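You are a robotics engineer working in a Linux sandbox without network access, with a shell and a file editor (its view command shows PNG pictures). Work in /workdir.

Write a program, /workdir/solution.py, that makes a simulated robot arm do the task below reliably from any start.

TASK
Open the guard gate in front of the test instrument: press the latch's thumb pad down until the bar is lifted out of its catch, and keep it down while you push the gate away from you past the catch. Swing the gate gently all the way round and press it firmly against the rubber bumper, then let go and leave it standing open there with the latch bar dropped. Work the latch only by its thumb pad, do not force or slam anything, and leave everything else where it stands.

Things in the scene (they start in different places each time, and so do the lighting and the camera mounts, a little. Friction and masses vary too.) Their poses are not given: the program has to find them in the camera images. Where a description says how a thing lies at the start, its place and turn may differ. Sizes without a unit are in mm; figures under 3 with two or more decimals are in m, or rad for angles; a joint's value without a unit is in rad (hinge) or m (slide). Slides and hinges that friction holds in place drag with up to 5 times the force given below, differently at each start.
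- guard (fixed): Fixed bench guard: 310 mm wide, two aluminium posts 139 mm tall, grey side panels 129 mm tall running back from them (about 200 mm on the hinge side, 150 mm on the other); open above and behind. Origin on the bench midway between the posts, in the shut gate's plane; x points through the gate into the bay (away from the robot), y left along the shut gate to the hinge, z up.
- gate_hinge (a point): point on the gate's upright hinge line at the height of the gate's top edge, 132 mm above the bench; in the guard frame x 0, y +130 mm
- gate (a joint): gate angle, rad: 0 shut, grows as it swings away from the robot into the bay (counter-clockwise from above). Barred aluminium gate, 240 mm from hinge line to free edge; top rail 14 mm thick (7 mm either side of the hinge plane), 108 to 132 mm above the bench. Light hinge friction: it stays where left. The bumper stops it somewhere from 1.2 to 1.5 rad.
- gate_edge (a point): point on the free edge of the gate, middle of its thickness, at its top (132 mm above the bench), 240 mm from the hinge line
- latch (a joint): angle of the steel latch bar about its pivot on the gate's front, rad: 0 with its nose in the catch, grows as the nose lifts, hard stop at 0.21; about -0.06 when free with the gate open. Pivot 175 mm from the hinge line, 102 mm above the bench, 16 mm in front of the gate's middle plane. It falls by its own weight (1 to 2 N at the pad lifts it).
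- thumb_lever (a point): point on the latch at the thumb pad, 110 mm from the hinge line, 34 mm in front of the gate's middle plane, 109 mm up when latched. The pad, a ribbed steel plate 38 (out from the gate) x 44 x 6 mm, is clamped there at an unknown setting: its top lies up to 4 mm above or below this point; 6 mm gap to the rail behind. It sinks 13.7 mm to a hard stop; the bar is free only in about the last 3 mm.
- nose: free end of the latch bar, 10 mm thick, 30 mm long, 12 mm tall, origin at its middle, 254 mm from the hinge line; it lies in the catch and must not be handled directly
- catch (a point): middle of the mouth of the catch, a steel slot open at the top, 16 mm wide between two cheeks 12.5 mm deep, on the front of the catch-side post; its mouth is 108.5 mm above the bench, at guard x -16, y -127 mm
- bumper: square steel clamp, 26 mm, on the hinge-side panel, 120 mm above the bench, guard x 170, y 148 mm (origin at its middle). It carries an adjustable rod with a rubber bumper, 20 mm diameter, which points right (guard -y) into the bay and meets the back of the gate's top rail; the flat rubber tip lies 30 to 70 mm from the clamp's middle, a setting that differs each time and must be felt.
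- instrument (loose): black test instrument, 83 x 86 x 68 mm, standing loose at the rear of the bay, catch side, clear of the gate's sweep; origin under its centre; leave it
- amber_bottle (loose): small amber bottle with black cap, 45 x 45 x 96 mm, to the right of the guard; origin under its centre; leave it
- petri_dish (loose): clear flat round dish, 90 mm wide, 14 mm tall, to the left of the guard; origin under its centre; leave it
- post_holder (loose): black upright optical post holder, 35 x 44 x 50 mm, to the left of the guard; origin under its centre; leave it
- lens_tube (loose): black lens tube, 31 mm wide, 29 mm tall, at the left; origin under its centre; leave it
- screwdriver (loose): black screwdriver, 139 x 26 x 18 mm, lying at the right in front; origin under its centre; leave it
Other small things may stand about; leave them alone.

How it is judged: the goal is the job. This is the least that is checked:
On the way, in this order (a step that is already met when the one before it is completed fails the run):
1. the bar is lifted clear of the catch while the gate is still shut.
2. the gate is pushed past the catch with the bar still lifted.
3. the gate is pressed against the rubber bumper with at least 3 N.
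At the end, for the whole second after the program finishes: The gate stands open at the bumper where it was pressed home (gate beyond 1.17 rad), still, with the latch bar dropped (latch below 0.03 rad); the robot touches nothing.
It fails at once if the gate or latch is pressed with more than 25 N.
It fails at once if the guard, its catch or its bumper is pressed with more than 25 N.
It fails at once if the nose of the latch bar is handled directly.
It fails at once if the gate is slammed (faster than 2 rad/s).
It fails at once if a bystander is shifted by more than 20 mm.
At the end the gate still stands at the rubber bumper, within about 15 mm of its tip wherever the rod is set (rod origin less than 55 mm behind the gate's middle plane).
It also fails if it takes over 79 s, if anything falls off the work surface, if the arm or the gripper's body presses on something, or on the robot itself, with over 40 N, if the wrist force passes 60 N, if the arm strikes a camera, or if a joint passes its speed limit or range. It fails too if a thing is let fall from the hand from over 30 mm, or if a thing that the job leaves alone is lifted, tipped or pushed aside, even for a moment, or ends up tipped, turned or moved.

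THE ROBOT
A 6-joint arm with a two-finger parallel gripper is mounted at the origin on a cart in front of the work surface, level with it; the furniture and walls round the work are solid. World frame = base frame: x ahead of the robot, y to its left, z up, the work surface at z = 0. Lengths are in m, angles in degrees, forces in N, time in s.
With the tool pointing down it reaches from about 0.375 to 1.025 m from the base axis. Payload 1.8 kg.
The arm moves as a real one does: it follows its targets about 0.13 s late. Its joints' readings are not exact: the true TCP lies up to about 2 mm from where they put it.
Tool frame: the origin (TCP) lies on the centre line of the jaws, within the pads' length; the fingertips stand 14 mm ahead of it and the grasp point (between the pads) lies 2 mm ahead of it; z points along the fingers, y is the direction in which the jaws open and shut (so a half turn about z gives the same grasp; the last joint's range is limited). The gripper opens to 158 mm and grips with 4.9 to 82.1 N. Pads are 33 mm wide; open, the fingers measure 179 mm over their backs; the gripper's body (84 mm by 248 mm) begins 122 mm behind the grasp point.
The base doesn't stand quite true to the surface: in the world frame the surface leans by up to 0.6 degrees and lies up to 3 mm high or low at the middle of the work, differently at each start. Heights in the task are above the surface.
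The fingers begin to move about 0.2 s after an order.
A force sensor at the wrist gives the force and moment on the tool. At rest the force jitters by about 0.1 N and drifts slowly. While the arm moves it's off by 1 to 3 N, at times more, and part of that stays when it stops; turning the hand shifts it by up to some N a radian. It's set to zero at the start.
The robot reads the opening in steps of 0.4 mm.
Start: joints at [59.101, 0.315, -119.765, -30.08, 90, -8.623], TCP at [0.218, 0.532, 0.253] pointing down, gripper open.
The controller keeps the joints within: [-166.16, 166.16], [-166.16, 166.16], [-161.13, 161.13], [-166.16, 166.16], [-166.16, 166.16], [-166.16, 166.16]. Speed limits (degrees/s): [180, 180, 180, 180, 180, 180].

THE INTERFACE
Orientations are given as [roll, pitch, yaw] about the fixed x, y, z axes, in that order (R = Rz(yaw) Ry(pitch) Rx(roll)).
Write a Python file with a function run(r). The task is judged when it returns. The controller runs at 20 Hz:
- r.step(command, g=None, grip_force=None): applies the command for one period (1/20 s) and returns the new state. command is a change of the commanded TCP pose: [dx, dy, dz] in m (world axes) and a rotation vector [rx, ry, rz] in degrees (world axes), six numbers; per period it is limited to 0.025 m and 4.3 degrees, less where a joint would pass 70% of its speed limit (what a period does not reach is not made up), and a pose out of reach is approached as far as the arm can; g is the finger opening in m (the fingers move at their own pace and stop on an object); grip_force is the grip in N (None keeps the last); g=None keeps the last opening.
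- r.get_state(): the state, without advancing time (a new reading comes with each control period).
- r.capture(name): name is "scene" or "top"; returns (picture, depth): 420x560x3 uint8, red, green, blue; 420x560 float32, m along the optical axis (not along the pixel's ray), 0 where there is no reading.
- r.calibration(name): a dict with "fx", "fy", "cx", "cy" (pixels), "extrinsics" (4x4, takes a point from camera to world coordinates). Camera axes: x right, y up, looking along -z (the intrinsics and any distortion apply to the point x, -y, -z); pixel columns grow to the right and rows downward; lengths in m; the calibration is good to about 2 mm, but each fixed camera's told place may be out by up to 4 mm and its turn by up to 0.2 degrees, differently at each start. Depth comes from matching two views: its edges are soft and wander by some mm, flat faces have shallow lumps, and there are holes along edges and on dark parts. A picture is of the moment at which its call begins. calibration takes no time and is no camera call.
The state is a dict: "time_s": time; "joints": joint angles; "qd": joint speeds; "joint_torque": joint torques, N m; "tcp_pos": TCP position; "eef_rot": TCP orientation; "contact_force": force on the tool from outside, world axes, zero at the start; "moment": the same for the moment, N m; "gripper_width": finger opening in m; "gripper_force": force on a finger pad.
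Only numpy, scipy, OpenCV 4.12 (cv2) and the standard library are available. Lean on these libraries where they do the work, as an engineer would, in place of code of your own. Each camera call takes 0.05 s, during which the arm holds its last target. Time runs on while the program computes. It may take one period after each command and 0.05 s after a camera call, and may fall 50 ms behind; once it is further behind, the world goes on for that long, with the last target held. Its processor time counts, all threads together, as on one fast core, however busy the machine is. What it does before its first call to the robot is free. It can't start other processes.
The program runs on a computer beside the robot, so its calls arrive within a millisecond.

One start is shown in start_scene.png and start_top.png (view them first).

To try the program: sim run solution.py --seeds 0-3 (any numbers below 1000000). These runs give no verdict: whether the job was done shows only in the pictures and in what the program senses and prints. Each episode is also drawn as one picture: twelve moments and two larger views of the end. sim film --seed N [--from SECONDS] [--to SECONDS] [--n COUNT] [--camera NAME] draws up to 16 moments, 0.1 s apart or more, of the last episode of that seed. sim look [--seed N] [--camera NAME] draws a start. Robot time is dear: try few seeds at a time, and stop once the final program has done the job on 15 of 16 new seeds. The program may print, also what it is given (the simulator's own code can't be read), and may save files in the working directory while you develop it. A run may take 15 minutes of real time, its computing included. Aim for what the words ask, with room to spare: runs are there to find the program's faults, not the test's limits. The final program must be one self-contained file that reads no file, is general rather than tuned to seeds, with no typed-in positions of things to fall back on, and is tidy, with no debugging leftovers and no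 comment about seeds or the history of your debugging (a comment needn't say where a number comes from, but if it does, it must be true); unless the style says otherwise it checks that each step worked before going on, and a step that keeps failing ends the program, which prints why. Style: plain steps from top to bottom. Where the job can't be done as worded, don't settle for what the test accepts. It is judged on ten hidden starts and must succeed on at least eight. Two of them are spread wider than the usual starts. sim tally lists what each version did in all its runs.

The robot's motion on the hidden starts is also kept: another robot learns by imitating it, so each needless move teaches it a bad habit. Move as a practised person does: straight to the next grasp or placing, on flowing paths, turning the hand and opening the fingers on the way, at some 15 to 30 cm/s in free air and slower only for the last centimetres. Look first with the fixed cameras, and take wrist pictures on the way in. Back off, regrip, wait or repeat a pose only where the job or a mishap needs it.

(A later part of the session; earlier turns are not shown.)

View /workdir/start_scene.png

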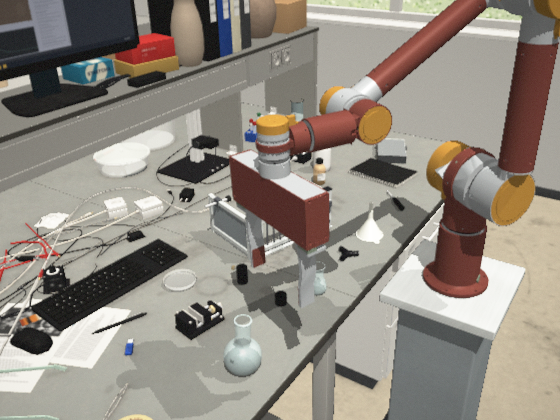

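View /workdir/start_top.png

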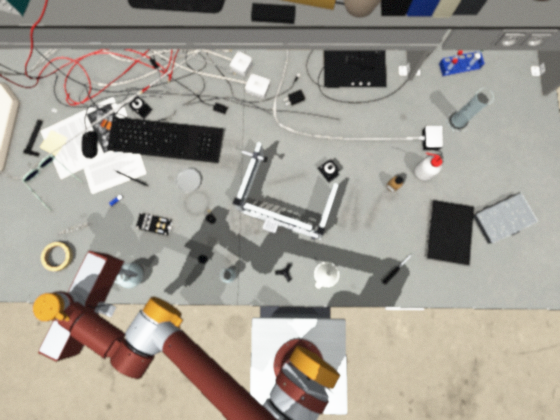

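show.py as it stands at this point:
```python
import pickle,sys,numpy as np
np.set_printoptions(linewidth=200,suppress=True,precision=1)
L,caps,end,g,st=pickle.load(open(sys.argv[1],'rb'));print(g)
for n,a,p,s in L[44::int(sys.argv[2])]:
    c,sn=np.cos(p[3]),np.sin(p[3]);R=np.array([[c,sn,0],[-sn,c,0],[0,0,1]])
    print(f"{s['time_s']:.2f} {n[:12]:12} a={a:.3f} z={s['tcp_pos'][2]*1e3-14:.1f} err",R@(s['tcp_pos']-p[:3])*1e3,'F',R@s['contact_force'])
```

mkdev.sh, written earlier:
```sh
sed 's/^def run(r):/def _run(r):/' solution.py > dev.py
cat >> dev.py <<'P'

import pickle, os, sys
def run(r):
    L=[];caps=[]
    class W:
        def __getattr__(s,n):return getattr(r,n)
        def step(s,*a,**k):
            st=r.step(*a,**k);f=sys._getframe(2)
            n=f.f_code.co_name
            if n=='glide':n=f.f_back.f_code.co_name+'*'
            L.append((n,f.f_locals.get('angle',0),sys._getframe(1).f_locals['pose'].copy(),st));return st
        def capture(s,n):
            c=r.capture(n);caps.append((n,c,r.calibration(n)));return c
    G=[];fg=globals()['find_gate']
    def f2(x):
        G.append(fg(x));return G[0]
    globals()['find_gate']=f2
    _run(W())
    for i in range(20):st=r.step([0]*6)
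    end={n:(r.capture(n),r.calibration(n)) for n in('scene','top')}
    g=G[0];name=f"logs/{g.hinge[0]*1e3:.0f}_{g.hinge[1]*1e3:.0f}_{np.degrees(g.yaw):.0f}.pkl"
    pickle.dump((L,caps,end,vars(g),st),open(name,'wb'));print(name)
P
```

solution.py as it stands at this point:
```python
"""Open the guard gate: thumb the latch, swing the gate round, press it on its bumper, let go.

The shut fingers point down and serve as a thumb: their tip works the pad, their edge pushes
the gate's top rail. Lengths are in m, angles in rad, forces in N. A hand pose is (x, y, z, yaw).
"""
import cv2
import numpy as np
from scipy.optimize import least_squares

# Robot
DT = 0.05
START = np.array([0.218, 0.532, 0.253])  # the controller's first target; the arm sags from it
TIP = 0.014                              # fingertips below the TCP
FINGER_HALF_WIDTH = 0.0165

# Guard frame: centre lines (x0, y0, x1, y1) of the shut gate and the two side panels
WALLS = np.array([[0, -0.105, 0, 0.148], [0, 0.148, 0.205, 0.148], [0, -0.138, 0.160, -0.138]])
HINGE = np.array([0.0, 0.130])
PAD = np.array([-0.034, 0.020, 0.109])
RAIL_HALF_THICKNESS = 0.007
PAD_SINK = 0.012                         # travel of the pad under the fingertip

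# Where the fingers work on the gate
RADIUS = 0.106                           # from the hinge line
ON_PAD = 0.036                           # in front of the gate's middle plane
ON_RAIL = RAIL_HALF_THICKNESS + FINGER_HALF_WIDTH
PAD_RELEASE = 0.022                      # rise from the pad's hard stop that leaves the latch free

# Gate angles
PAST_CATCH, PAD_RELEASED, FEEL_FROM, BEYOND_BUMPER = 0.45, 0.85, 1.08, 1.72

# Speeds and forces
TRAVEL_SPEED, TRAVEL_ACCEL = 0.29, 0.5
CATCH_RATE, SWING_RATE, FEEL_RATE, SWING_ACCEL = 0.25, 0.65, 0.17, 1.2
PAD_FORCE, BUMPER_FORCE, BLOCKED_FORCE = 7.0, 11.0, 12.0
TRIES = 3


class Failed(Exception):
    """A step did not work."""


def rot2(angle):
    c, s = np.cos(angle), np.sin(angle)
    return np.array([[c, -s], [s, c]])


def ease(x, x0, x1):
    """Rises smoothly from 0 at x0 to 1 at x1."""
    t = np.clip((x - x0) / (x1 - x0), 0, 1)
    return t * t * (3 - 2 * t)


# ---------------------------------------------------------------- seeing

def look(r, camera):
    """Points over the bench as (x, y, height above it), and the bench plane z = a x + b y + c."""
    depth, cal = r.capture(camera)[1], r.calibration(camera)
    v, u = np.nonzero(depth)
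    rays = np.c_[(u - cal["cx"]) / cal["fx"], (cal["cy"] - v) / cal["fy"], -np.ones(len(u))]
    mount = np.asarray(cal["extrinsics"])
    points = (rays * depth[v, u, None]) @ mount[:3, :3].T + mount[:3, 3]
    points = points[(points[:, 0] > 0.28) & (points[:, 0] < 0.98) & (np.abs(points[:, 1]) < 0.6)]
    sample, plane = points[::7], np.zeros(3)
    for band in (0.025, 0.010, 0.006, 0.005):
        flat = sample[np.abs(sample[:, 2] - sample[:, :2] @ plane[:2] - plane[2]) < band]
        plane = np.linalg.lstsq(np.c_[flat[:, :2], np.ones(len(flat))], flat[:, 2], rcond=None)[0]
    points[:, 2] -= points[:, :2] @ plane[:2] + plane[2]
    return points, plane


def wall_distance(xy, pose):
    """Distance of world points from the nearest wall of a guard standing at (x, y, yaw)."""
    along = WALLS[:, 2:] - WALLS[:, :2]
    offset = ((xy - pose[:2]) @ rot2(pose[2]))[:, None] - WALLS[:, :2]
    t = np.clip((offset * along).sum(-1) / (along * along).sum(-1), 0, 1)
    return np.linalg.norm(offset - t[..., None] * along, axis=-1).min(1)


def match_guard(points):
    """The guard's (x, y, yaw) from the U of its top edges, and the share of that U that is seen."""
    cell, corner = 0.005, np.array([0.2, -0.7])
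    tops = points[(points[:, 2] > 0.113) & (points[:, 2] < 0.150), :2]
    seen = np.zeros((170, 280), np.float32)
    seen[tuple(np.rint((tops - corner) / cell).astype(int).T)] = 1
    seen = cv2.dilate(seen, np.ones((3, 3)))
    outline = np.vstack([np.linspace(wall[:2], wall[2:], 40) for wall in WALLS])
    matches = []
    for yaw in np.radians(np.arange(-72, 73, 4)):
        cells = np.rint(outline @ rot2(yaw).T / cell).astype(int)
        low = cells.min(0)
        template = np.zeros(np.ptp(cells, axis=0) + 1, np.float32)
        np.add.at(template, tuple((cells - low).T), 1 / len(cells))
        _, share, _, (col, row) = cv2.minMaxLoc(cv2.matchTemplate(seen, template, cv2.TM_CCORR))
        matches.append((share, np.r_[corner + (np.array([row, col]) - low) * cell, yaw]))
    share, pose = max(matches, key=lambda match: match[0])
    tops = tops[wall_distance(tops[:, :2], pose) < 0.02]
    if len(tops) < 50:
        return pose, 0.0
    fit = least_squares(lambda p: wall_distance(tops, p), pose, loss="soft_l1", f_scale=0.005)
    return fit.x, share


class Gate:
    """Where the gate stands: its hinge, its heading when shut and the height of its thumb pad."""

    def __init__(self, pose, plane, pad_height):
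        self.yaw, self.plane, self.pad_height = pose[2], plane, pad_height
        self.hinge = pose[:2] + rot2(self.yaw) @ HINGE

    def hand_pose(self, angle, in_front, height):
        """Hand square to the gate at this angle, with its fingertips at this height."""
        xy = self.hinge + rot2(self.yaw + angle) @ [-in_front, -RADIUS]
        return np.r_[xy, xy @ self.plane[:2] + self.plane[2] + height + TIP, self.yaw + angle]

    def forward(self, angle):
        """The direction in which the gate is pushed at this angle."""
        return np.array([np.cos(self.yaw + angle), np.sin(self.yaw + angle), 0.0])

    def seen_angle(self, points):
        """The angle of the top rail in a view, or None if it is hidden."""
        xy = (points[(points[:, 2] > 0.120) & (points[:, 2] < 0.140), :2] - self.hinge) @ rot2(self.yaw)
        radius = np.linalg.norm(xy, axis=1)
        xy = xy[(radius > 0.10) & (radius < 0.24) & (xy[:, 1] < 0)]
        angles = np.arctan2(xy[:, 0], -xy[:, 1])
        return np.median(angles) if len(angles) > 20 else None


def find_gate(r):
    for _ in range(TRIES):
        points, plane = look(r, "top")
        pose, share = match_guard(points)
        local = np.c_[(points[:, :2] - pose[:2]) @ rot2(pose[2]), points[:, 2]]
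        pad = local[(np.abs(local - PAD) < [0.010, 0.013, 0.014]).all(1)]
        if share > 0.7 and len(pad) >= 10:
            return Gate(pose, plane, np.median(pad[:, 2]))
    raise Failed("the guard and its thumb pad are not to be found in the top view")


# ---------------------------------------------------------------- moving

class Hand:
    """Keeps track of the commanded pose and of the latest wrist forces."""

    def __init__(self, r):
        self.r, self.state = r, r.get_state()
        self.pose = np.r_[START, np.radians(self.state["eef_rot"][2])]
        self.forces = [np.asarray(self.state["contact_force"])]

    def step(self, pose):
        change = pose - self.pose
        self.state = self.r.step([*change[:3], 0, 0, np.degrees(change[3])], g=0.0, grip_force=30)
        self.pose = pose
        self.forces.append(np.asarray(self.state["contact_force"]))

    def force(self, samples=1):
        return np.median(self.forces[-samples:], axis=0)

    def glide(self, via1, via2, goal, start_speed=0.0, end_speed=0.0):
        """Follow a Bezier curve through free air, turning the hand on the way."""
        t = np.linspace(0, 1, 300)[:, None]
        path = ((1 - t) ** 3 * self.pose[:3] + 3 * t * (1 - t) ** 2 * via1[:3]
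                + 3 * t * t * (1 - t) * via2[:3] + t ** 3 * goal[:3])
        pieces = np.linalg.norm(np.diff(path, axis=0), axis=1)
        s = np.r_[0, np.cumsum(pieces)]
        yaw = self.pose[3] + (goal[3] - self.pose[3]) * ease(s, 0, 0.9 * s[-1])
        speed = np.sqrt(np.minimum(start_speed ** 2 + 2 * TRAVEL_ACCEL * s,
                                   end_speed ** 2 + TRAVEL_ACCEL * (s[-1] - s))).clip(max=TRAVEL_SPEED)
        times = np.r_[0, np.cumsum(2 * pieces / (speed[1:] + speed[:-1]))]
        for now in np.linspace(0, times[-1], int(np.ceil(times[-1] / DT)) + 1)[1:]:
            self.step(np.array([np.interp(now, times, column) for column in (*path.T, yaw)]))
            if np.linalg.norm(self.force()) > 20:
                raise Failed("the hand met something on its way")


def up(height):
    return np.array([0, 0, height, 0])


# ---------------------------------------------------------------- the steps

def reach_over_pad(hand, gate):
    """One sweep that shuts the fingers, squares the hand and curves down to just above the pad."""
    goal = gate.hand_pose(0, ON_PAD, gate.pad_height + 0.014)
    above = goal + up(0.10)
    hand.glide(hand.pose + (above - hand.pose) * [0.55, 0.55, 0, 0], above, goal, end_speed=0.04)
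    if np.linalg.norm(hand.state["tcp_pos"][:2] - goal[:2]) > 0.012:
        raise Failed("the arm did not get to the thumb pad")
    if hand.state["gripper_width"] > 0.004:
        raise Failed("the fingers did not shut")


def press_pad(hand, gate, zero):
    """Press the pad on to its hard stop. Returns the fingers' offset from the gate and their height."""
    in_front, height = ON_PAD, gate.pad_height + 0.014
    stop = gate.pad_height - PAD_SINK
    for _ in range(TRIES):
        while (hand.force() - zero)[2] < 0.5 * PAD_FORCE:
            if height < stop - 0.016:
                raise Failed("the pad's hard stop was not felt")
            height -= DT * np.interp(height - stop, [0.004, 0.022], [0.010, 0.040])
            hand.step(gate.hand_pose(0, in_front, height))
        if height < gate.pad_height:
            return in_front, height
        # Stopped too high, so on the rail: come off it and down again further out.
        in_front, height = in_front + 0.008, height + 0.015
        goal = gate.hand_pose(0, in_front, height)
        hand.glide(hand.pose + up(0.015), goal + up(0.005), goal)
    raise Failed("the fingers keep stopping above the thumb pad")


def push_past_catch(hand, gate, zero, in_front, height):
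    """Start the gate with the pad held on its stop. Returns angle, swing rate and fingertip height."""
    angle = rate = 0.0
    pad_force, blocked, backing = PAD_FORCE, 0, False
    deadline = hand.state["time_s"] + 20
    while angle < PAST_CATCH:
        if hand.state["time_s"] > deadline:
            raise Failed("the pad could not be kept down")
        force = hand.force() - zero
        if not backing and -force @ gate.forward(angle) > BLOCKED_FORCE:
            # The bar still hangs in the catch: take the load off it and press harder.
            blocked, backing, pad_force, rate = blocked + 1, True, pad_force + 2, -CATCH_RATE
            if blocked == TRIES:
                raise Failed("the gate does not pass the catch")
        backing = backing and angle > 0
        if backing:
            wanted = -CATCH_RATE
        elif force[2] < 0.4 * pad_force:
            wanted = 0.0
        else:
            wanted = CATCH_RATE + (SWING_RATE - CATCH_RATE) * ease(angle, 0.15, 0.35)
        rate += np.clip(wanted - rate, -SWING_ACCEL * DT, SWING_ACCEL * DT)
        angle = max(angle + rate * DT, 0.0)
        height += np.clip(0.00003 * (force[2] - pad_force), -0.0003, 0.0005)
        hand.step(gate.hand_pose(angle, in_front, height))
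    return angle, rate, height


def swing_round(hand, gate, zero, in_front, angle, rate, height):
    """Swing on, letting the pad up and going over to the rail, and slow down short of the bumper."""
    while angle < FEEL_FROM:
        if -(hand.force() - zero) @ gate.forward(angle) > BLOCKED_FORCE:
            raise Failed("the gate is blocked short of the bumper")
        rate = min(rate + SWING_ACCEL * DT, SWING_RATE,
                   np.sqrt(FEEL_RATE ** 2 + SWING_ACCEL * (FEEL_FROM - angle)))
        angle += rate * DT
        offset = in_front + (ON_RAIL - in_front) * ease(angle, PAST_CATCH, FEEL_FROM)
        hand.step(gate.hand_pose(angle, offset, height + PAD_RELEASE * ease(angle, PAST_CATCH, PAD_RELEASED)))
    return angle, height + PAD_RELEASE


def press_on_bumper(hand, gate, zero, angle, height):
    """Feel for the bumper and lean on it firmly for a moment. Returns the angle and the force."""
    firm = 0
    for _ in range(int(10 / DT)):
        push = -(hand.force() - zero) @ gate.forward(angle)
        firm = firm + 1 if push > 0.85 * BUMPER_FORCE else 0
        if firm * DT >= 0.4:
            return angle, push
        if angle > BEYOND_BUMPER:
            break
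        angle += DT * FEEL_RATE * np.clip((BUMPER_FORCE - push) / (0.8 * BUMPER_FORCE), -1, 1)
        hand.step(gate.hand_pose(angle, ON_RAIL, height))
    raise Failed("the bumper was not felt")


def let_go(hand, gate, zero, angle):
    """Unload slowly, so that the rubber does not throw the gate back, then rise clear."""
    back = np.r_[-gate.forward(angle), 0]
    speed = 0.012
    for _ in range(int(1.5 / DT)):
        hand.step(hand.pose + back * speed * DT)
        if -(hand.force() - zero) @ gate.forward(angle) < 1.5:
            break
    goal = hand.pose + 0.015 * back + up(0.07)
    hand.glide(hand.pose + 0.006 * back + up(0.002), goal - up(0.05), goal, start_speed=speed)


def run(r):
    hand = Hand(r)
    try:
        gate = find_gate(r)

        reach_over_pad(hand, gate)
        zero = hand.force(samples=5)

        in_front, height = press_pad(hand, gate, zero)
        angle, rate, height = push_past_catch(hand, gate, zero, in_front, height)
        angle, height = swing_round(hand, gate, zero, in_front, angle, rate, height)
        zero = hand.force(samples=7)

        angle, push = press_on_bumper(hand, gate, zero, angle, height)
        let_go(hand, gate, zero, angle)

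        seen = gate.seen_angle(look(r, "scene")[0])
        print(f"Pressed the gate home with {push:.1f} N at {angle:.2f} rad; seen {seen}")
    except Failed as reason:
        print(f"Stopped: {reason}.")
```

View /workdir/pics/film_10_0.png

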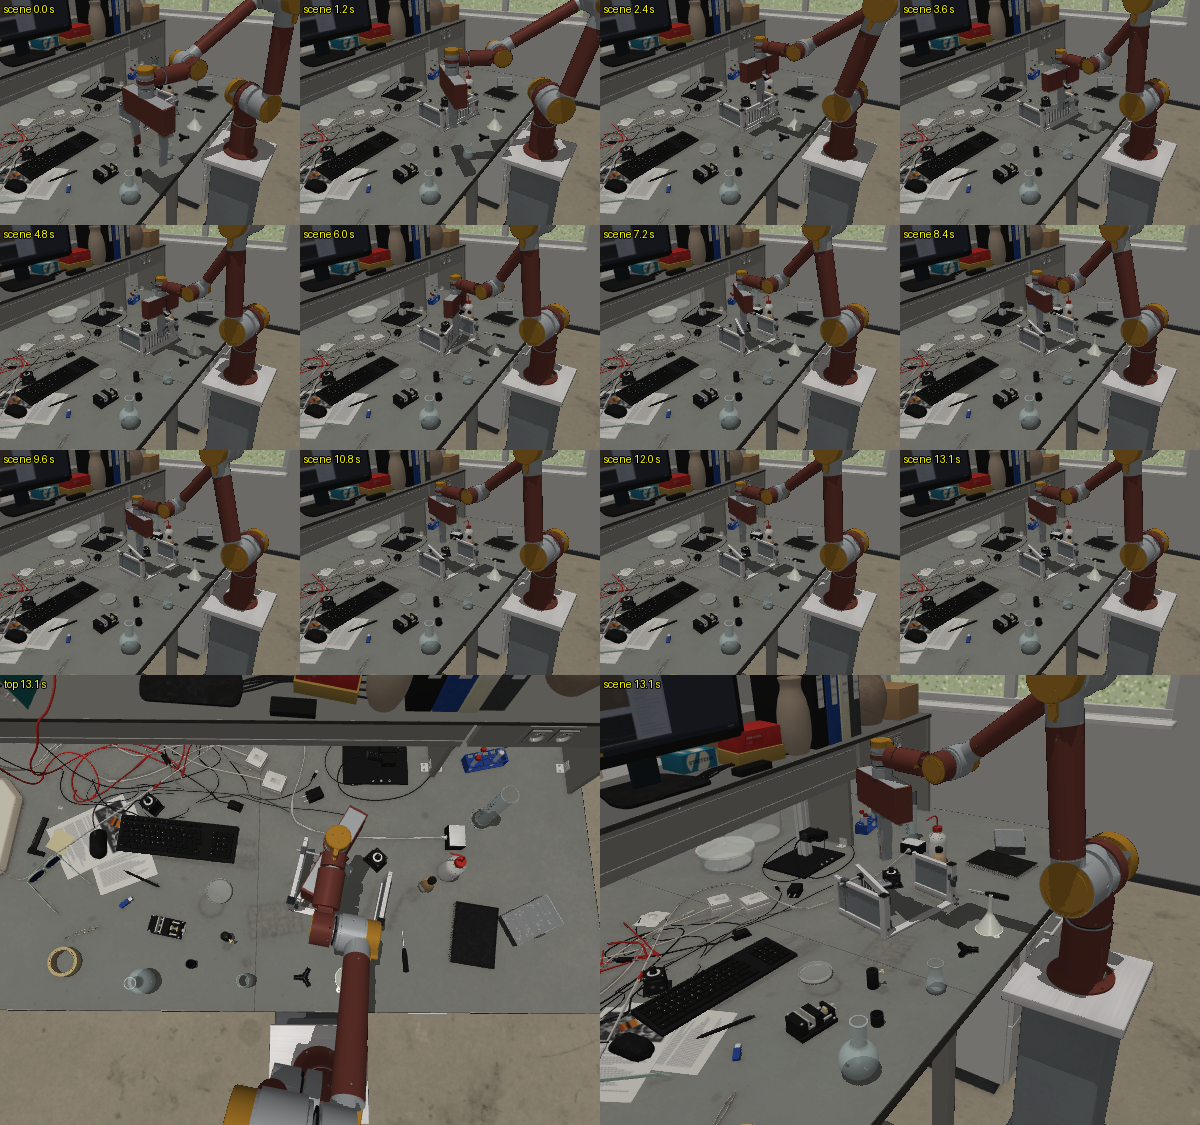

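```bash
cd /workdir; python3 - <<'E'
s=open('solution.py').read()
s=s.replace("PAD_RELEASE = 0.022 ","PAD_RELEASE = 0.023 ")
s=s.replace("""PAD_FORCE, BUMPER_FORCE, BLOCKED_FORCE = 7.0, 11.0, 12.0
""","""PAD_FORCE, BUMPER_FORCE, BLOCKED_FORCE = 7.0, 10.0, 9.0
""")
s=s.replace("PAST_CATCH, PAD_RELEASED, FEEL_FROM, BEYOND_BUMPER = 0.45, 0.85, 1.08, 1.72","PAST_CATCH, PAD_RELEASED, FEEL_FROM, BEYOND_BUMPER = 0.42, 0.85, 1.08, 1.72")
s=s.replace("(radius > 0.10)","(radius > 0.13)").replace("wall_distance(tops[:, :2], pose)","wall_distance(tops, pose)")
i=s.index("def push_past_catch")
s=s[:i]+'''def push_past_catch(hand, gate, zero, in_front, height):
    """Start the gate with the pad held on its stop. Returns angle, swing rate and fingertip height."""
    for attempt in range(TRIES):
        pad_force = PAD_FORCE + 2 * attempt
        angle = rate = 0.0
        for _ in range(int(6 / DT)):
            force = hand.force() - zero
            if angle >= PAST_CATCH:
                return angle, rate, height
            if -force @ gate.forward(angle) > BLOCKED_FORCE:
                break
            pad_is_down = force[2] > 0.4 * pad_force
            wanted = pad_is_down * np.interp(angle, [0.15, 0.35], [CATCH_RATE, SWING_RATE])
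            rate += np.clip(wanted - rate, -SWING_ACCEL * DT, SWING_ACCEL * DT)
            angle += rate * DT
            height += np.clip(0.00003 * (force[2] - pad_force), -0.0003, 0.0005)
            hand.step(gate.hand_pose(angle, in_front, height))
        # The bar still hangs in the catch: take the load off it, then press harder.
        for back in np.arange(angle, 0, -CATCH_RATE * DT)[1:]:
            hand.step(gate.hand_pose(back, in_front, height))
    raise Failed("the gate does not pass the catch")


def swing_round(hand, gate, zero, in_front, angle, rate, height):
    """Swing on, letting the pad up and going over to the rail, and slow down short of the bumper."""
    while angle < FEEL_FROM:
        if -(hand.force(samples=3) - zero) @ gate.forward(angle) > BLOCKED_FORCE + 3:
            raise Failed("the gate is blocked short of the bumper")
        rate = min(rate + SWING_ACCEL * DT, SWING_RATE,
                   np.sqrt(FEEL_RATE ** 2 + SWING_ACCEL * (FEEL_FROM - angle)))
        angle += rate * DT
        rise = PAD_RELEASE * ease(angle, PAST_CATCH, PAD_RELEASED)
        advance = (in_front - ON_RAIL) * ease(angle, PAST_CATCH + 0.12, FEEL_FROM)
        hand.step(gate.hand_pose(angle, in_front - advance, height + rise))
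    return angle, height + PAD_RELEASE


def press_on_bumper(hand, gate, zero, angle, height):
    """Feel for the bumper and lean on it firmly for a moment. Returns the angle and the push."""
    give, firm = np.zeros(3), 0
    for _ in range(int(10 / DT)):
        force, forward = hand.force() - zero, gate.forward(angle)
        push = -force @ forward
        firm = firm + 1 if push > 0.85 * BUMPER_FORCE else 0
        if firm * DT >= 0.25:
            return angle, push
        if angle > BEYOND_BUMPER:
            break
        if push > 2:  # yield along the rail, or the fingers' friction loads the gate for nothing
            give = np.clip(give + 0.00006 * (force + push * forward), -0.002, 0.002)
        angle += DT * FEEL_RATE * np.clip((BUMPER_FORCE - push) / (0.8 * BUMPER_FORCE), -1, 1)
        hand.step(gate.hand_pose(angle, ON_RAIL, height) + np.r_[give, 0])
    raise Failed("the bumper was not felt")


def let_go(hand, gate, zero, angle):
    """Unload slowly, so that the rubber does not throw the gate back, then rise clear."""
    back, speed = np.r_[-gate.forward(angle), 0], 0.015
    for _ in range(int(1.0 / DT)):
        hand.step(hand.pose + (back + up(0.15)) * speed * DT)
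        if -(hand.force() - zero) @ gate.forward(angle) < 2:
            break
    goal = hand.pose + 0.012 * back + up(0.06)
    hand.glide(hand.pose + 0.005 * back + up(0.003), goal - up(0.04), goal, start_speed=speed)


def run(r):
    hand = Hand(r)
    try:
        gate = find_gate(r)

        reach_over_pad(hand, gate)
        zero = hand.force(samples=5)

        in_front, height = press_pad(hand, gate, zero)
        angle, rate, height = push_past_catch(hand, gate, zero, in_front, height)
        angle, height = swing_round(hand, gate, zero, in_front, angle, rate, height)
        zero = hand.force(samples=7)  # turning the hand has shifted the sensor

        for _ in range(TRIES):
            angle, push = press_on_bumper(hand, gate, zero, angle, height)
            pressed = gate.seen_angle(look(r, "scene")[0])
            let_go(hand, gate, zero, angle)
            left = gate.seen_angle(look(r, "scene")[0])
            if pressed is None or left is None:
                print(f"Gate pressed home with {push:.1f} N and let go; the camera cannot confirm it.")
                return
            if pressed - left < 0.05:
                print(f"Gate pressed home with {push:.1f} N at {pressed:.3f} rad, left at {left:.3f} rad.")
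                return
            # It came back off the bumper: go down in front of the rail and press again.
            angle -= pressed - left + 0.15
            goal = gate.hand_pose(angle, ON_RAIL, height)
            hand.glide(goal + up(0.06), goal + up(0.04), goal)
        raise Failed("the gate does not stay at the bumper")
    except Failed as reason:
        print(f"Stopped: {reason}.")
        for _ in range(20):
            hand.step(hand.pose + up(0.003))
'''
open('solution.py','w').write(s)
E
cat > summ.py <<'E'
import pickle,sys,numpy as np
np.set_printoptions(linewidth=220,suppress=True,precision=1)
for f in sys.argv[1:]:
    L,caps,end,g,st=pickle.load(open(f,'rb'))
    N=np.array([l[0] for l in L]);A=np.array([l[1] for l in L]);F=[];Z=[]
    for n,a,p,s in L:
        c,sn=np.cos(p[3]),np.sin(p[3]);R=np.array([[c,sn,0],[-sn,c,0],[0,0,1]]);F.append(R@s['contact_force'])
        Z.append(s['tcp_pos'][2]-.014-s['tcp_pos'][:2]@g['plane'][:2]-g['plane'][2])
    F=np.array(F);Z=np.array(Z)*1e3;z0=np.median(F[N=='reach_over_pad*'][-5:],0);G=F-z0
    c=N=='push_past_catch';b=N=='press_on_bumper';sw=N=='swing_round';zs=np.median(Z[c]);z1=np.median(F[sw][-7:],0)
    pp=N=='press_pad';t=Z[pp][np.argmax(G[pp,2]>.7)]
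    print(f[5:-4].ljust(13),f"pad{g['pad_height']*1e3:.0f} stop{zs-g['pad_height']*1e3:.1f} sink{t-zs:.0f} | catch n{c.sum()} Fz {G[c,2][2:].min():.1f}..{G[c,2].max():.1f} Fx{-G[c,0].min():.1f} Fy{abs(G[c,1]).max():.1f} dz{Z[c].max()-Z[c].min():.1f} | swing Fx{-G[sw,0].min():.1f} |F|{np.linalg.norm(G[sw],axis=1).max():.1f} z1",z1-z0,f"| bump a{A[b][-1]:.2f} rise{Z[b][-1]-zs:.1f}",F[b][-1]-z1,f"max{np.linalg.norm(F[b|(N=='let_go')]-z1,axis=1).max():.1f} end",F[-1]-z1,f"T{L[-1][3]['time_s']:.1f}")
E
rm logs/*; sh mkdev.sh; sim run dev.py --seeds 1-4; python3 summ.py logs/*
```

```text
seed 1: ran (13.01 s, 0.06 s of it while the program computed)
  peaks (forces smoothed over 0.04 s; joint_speed as a share of its limit): {'wrist_N': 14.13, 'joint_speed': 0.21}
  printed:
    Gate pressed home with 10.4 N at 1.365 rad, left at 1.363 rad.
    logs/392_261_22.pkl
seed 2: ran (13.61 s, 0.06 s of it while the program computed)
  peaks (forces smoothed over 0.04 s; joint_speed as a share of its limit): {'wrist_N': 13.79, 'joint_speed': 0.21}
  printed:
    Gate pressed home with 9.0 N at 1.339 rad, left at 1.332 rad.
    logs/506_195_-1.pkl
seed 3: ran (13.66 s, 0.06 s of it while the program computed)
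  peaks (forces smoothed over 0.04 s; joint_speed as a share of its limit): {'wrist_N': 15.3, 'joint_speed': 0.23}
  printed:
    Gate pressed home with 9.7 N at 1.440 rad, left at 1.447 rad.
    logs/409_111_28.pkl
seed 4: ran (12.7 s, 0.05 s of it while the program computed)
  peaks (forces smoothed over 0.04 s; joint_speed as a share of its limit): {'wrist_N': 14.3, 'joint_speed': 0.22}
  printed:
    Gate pressed home with 8.6 N at 1.435 rad, left at 1.425 rad.
    logs/549_90_-28.pkl
seed 1 drawn, picture: /workdir/pics/film_14_1.png
seed 2 drawn, picture: /workdir/pics/film_14_2.png
seed 3 drawn, picture: /workdir/pics/film_14_3.png
seed 4 drawn, picture: /workdir/pics/film_14_4.png
4 run
392_261_22    pad108 stop-13.2 sink26 | catch n26 Fz 6.5..15.0 Fx3.1 Fy3.5 dz0.5 | swing Fx4.6 |F|8.7 z1 [-1.7 -1.  -1.6] | bump a1.40 rise23.5 [-10.7   5.7   5. ] max13.3 end [1.6 1.2 1.5] T10.6
409_111_28    pad107 stop-11.8 sink11 | catch n26 Fz 7.4..17.4 Fx1.8 Fy4.9 dz0.6 | swing Fx4.4 |F|10.3 z1 [-1.3  0.2 -0.7] | bump a1.45 rise24.3 [-9.9  0.9  0.2] max10.6 end [1.5 0.8 1.6] T11.2
506_195_-1    pad110 stop-16.0 sink28 | catch n26 Fz 7.0..14.9 Fx3.0 Fy1.2 dz0.5 | swing Fx4.1 |F|8.7 z1 [-2.3 -1.4  0. ] | bump a1.36 rise23.1 [-9.3  0.6 -2.7] max12.0 end [2.4 1.6 1.1] T11.2
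549_90_-28    pad110 stop-4.5 sink12 | catch n26 Fz 7.4..15.5 Fx2.6 Fy1.8 dz0.6 | swing Fx2.5 |F|7.3 z1 [-1.1 -1.  -0. ] | bump a1.44 rise22.5 [-9.  2.  5.] max14.2 end [1.1 0.8 0.3] T10.2
```

```bash
cd /workdir; python3 show.py logs/409*.pkl 1 | sed -n '35,75p'; python3 show.py logs/549*.pkl 1 | grep -E 'bum|let_go ' | tail -38
cat > ends.py <<'E'
import pickle,sys,numpy as np,cv2
T=[]
for f in sys.argv[1:]:
    L,caps,end,g,st=pickle.load(open(f,'rb'))
    (im,dep),c=end['scene'];M=np.linalg.inv(c['extrinsics'])
    a=g['yaw'];p=M@np.r_[g['hinge']+.11*np.array([np.cos(a-.4),np.sin(a-.4)]),.1,1]
    u=int(c['cx']+c['fx']*p[0]/-p[2]);v=int(c['cy']-c['fy']*p[1]/-p[2])
    t=cv2.resize(im[v-48:v+42,u-60:u+60,::-1],None,fx=4,fy=4,interpolation=cv2.INTER_CUBIC).copy()
    cv2.putText(t,f[5:-4],(5,20),0,.6,(0,255,255),2);T.append(t)
while len(T)%4:T.append(T[0]*0)
cv2.imwrite('a.png',np.vstack([np.hstack(T[i:i+4]) for i in range(0,len(T),4)]))
E
python3 ends.py logs/*
```

View /workdir/a.png

```text
4.01 press_pad    a=0.000 z=94.4 err [ 0.2 -0.4  1. ] F [-0.2 -0.7 -0.1]
4.06 press_pad    a=0.000 z=93.9 err [ 0.2 -0.5  1. ] F [-0.3 -0.9 -0.1]
4.11 press_pad    a=0.000 z=93.4 err [ 0.2 -0.5  1. ] F [-0.2 -0.8 -0.1]
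4.16 press_pad    a=0.000 z=92.9 err [ 0.2 -0.6  1.1] F [ 0.  -1.  -0.3]
4.21 press_pad    a=0.000 z=92.5 err [ 0.2 -0.6  1.1] F [ 0.2 -1.1 -0.2]
4.26 press_pad    a=0.000 z=91.9 err [ 0.1 -0.5  1. ] F [ 0.  -1.2 -0.1]
4.31 press_pad    a=0.000 z=91.4 err [ 0.1 -0.5  1. ] F [-0.3 -1.   0.8]
4.36 press_pad    a=0.000 z=91.1 err [ 0.3 -0.6  1.2] F [-2.5  0.6  5. ]
4.41 push_past_ca a=0.003 z=91.1 err [ 0.5 -0.6  1.2] F [-2.   1.3  6.6]
4.46 push_past_ca a=0.009 z=91.0 err [ 0.4 -0.6  1.1] F [-1.8  1.7  7.9]
4.51 push_past_ca a=0.018 z=90.9 err [-0.3 -0.4  0.9] F [-1.9  2.1  9.4]
4.56 push_past_ca a=0.030 z=90.8 err [-1.3 -0.1  0.6] F [-2.   2.5 11.4]
4.61 push_past_ca a=0.043 z=90.7 err [-2.3  0.2  0.3] F [-1.6  2.5 14. ]
4.66 push_past_ca a=0.055 z=90.6 err [-2.9  0.4 -0. ] F [-2.1  3.6 15.6]
4.71 push_past_ca a=0.068 z=90.8 err [-3.   0.4 -0.2] F [-0.7  3.2 13.4]
4.76 push_past_ca a=0.080 z=90.8 err [-3.3  0.5 -0.4] F [-1.2  3.7 11.9]
4.81 push_past_ca a=0.092 z=90.9 err [-3.5  0.5 -0.5] F [-1.1  3.8 10.1]
4.86 push_past_ca a=0.105 z=91.0 err [-3.6  0.6 -0.6] F [-0.8  3.7  8.7]
4.91 push_past_ca a=0.117 z=91.1 err [-3.8  0.7 -0.6] F [-0.9  4.   7.7]
4.96 push_past_ca a=0.130 z=91.2 err [-3.9  0.6 -0.6] F [-1.1  3.4  7. ]
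5.01 push_past_ca a=0.143 z=91.2 err [-4.   0.7 -0.6] F [-0.9  3.   6.6]
5.06 push_past_ca a=0.155 z=91.2 err [-4.1  0.7 -0.7] F [-1.   2.8  6.9]
5.11 push_past_ca a=0.168 z=91.2 err [-4.2  0.8 -0.7] F [-1.2  2.3  6.5]
5.16 push_past_ca a=0.182 z=91.2 err [-4.5  0.9 -0.8] F [-0.9  2.5  6.5]
5.21 push_past_ca a=0.198 z=91.2 err [-4.8  1.  -0.8] F [-1.6  2.9  6.4]
5.26 push_past_ca a=0.215 z=91.3 err [-5.2  1.1 -0.8] F [-1.   2.1  6.6]
5.31 push_past_ca a=0.234 z=91.3 err [-5.7  1.3 -0.9] F [-0.9  2.3  6.1]
5.36 push_past_ca a=0.255 z=91.3 err [-6.2  1.4 -0.9] F [-0.7  2.6  6.8]
5.41 push_past_ca a=0.278 z=91.4 err [-6.8  1.7 -0.9] F [-1.1  2.8  6.8]
5.46 push_past_ca a=0.304 z=91.4 err [-7.4  1.9 -0.9] F [-1.   2.9  6.4]
5.51 push_past_ca a=0.332 z=91.4 err [-8.   2.2 -1. ] F [-1.4  2.8  5.7]
5.56 push_past_ca a=0.362 z=91.4 err [-8.8  2.5 -1. ] F [-1.   2.   5.9]
5.61 push_past_ca a=0.395 z=91.5 err [-9.4  2.7 -1. ] F [-1.2  2.4  6.7]
5.66 push_past_ca a=0.427 z=91.5 err [-9.9  2.9 -1. ] F [-1.4  2.7  6.8]
5.71 swing_round  a=0.460 z=91.6 err [-10.1   2.9  -1.6] F [-0.8  3.6  7.6]
5.76 swing_round  a=0.492 z=91.7 err [-10.3   2.9  -2.7] F [-0.8  2.1  6.3]
5.81 swing_round  a=0.525 z=91.8 err [-10.7   3.1  -4.3] F [-1.1  1.4  3.6]
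5.86 swing_round  a=0.557 z=92.1 err [-11.7   3.6  -6.1] F [-2.  -0.1  0.3]
5.91 swing_round  a=0.590 z=92.6 err [-12.1   4.7  -8.1] F [-0.8  1.7 -1.4]
5.96 swing_round  a=0.622 z=93.6 err [-14.2   5.3  -9.6] F [-4.4  0.5 -1.5]
6.01 swing_round  a=0.655 z=95.5 err [-14.9   5.4 -10.3] F [-4.7  1.1 -2.2]
7.50 press_on_bum a=1.290 z=123.5 err [-2.1  0.4 -0.4] F [-1.7 -0.9 -1.3]
7.55 press_on_bum a=1.298 z=123.5 err [-2.1  0.5 -0.4] F [-1.3 -1.1 -1.1]
7.60 press_on_bum a=1.307 z=123.5 err [-2.1  0.5 -0.4] F [-1.1 -0.8 -0.9]
7.65 press_on_bum a=1.315 z=123.5 err [-2.   0.5 -0.4] F [-0.8 -0.6 -1.1]
7.70 press_on_bum a=1.324 z=123.5 err [-2.1  0.5 -0.4] F [-1.  -1.2 -1.1]
7.75 press_on_bum a=1.332 z=123.5 err [-2.1  0.5 -0.4] F [-1.3 -1.1 -1.3]
7.80 press_on_bum a=1.341 z=123.5 err [-2.1  0.4 -0.4] F [-1.1 -1.5 -1.5]
7.85 press_on_bum a=1.349 z=123.4 err [-2.1  0.5 -0.4] F [-1.2 -1.2 -0.9]
7.90 press_on_bum a=1.358 z=123.4 err [-2.   0.5 -0.4] F [-0.7 -1.  -1. ]
7.95 press_on_bum a=1.366 z=123.4 err [-2.1  0.5 -0.4] F [-0.8 -0.3 -1.1]
8.00 press_on_bum a=1.375 z=123.4 err [-2.   0.5 -0.4] F [-0.9 -0.4 -0.9]
8.05 press_on_bum a=1.383 z=123.4 err [-2.   0.5 -0.4] F [-1.4 -1.2 -0.8]
8.10 press_on_bum a=1.392 z=123.4 err [-2.1  0.5 -0.4] F [-1.8 -1.1 -1.3]
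8.15 press_on_bum a=1.400 z=123.4 err [-2.   0.5 -0.4] F [-1.9 -1.4 -0.7]
8.20 press_on_bum a=1.409 z=123.3 err [-2.1  0.5 -0.4] F [-1.6 -1.3 -1. ]
8.25 press_on_bum a=1.417 z=123.3 err [-2.   0.6 -0.5] F [-1.  -0.9 -0.5]
8.30 press_on_bum a=1.426 z=123.2 err [-2.7  0.6 -0.6] F [-4.   1.8  2.6]
8.35 press_on_bum a=1.434 z=123.1 err [-3.5  0.4 -0.9] F [-6.5  3.7  4.5]
8.40 press_on_bum a=1.439 z=122.9 err [-4.1  0.1 -1.4] F [-8.9  4.9  6. ]
8.45 press_on_bum a=1.442 z=122.9 err [-4.3 -0.3 -1.9] F [-10.5   5.6   7.1]
8.50 press_on_bum a=1.443 z=122.9 err [-4.5 -0.7 -2.4] F [-10.9   4.6   5.8]
8.55 press_on_bum a=1.443 z=123.0 err [-4.5 -1.  -2.7] F [-10.8   3.3   4.9]
8.60 press_on_bum a=1.444 z=123.0 err [-4.6 -1.2 -2.8] F [-10.4   1.9   3.9]
8.65 press_on_bum a=1.445 z=123.0 err [-4.8 -1.3 -2.7] F [-10.    1.1   3.7]
8.75 let_go       a=1.445 z=123.0 err [-4.  -1.3 -2.9] F [-9.8  0.5  3.2]
8.80 let_go       a=1.445 z=123.0 err [-3.3 -1.3 -3. ] F [-9.8  0.3  3.3]
8.85 let_go       a=1.445 z=123.0 err [-2.5 -1.3 -3.1] F [-9.8  0.4  3.2]
8.90 let_go       a=1.445 z=123.0 err [-1.8 -1.3 -3.2] F [-9.7  0.2  3.1]
8.95 let_go       a=1.445 z=123.0 err [-1.  -1.3 -3.3] F [-9.7  0.1  3.2]
9.00 let_go       a=1.445 z=123.0 err [-0.3 -1.3 -3.4] F [-9.5 -0.6  2.2]
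9.05 let_go       a=1.445 z=123.1 err [ 0.4 -1.3 -3.4] F [-8.3 -2.3 -1.2]
9.10 let_go       a=1.445 z=123.2 err [ 1.1 -1.3 -3.5] F [-7.2 -4.4 -4.2]
9.15 let_go       a=1.445 z=123.3 err [ 1.8 -1.1 -3.5] F [-6.7 -4.7 -4.4]
9.20 let_go       a=1.445 z=123.5 err [ 2.6 -0.8 -3.4] F [-6.2 -3.8 -4. ]
9.25 let_go       a=1.445 z=123.7 err [ 3.3 -0.5 -3.3] F [-5.4 -3.9 -3.9]
9.30 let_go       a=1.445 z=123.9 err [ 4.  -0.2 -3.2] F [-4.5 -3.1 -3.5]
9.35 let_go       a=1.445 z=124.1 err [ 4.7  0.2 -3.1] F [-3.8 -2.4 -2.8]
9.40 let_go       a=1.445 z=124.4 err [ 5.4  0.5 -3. ] F [-2.7 -1.8 -2.7]
```

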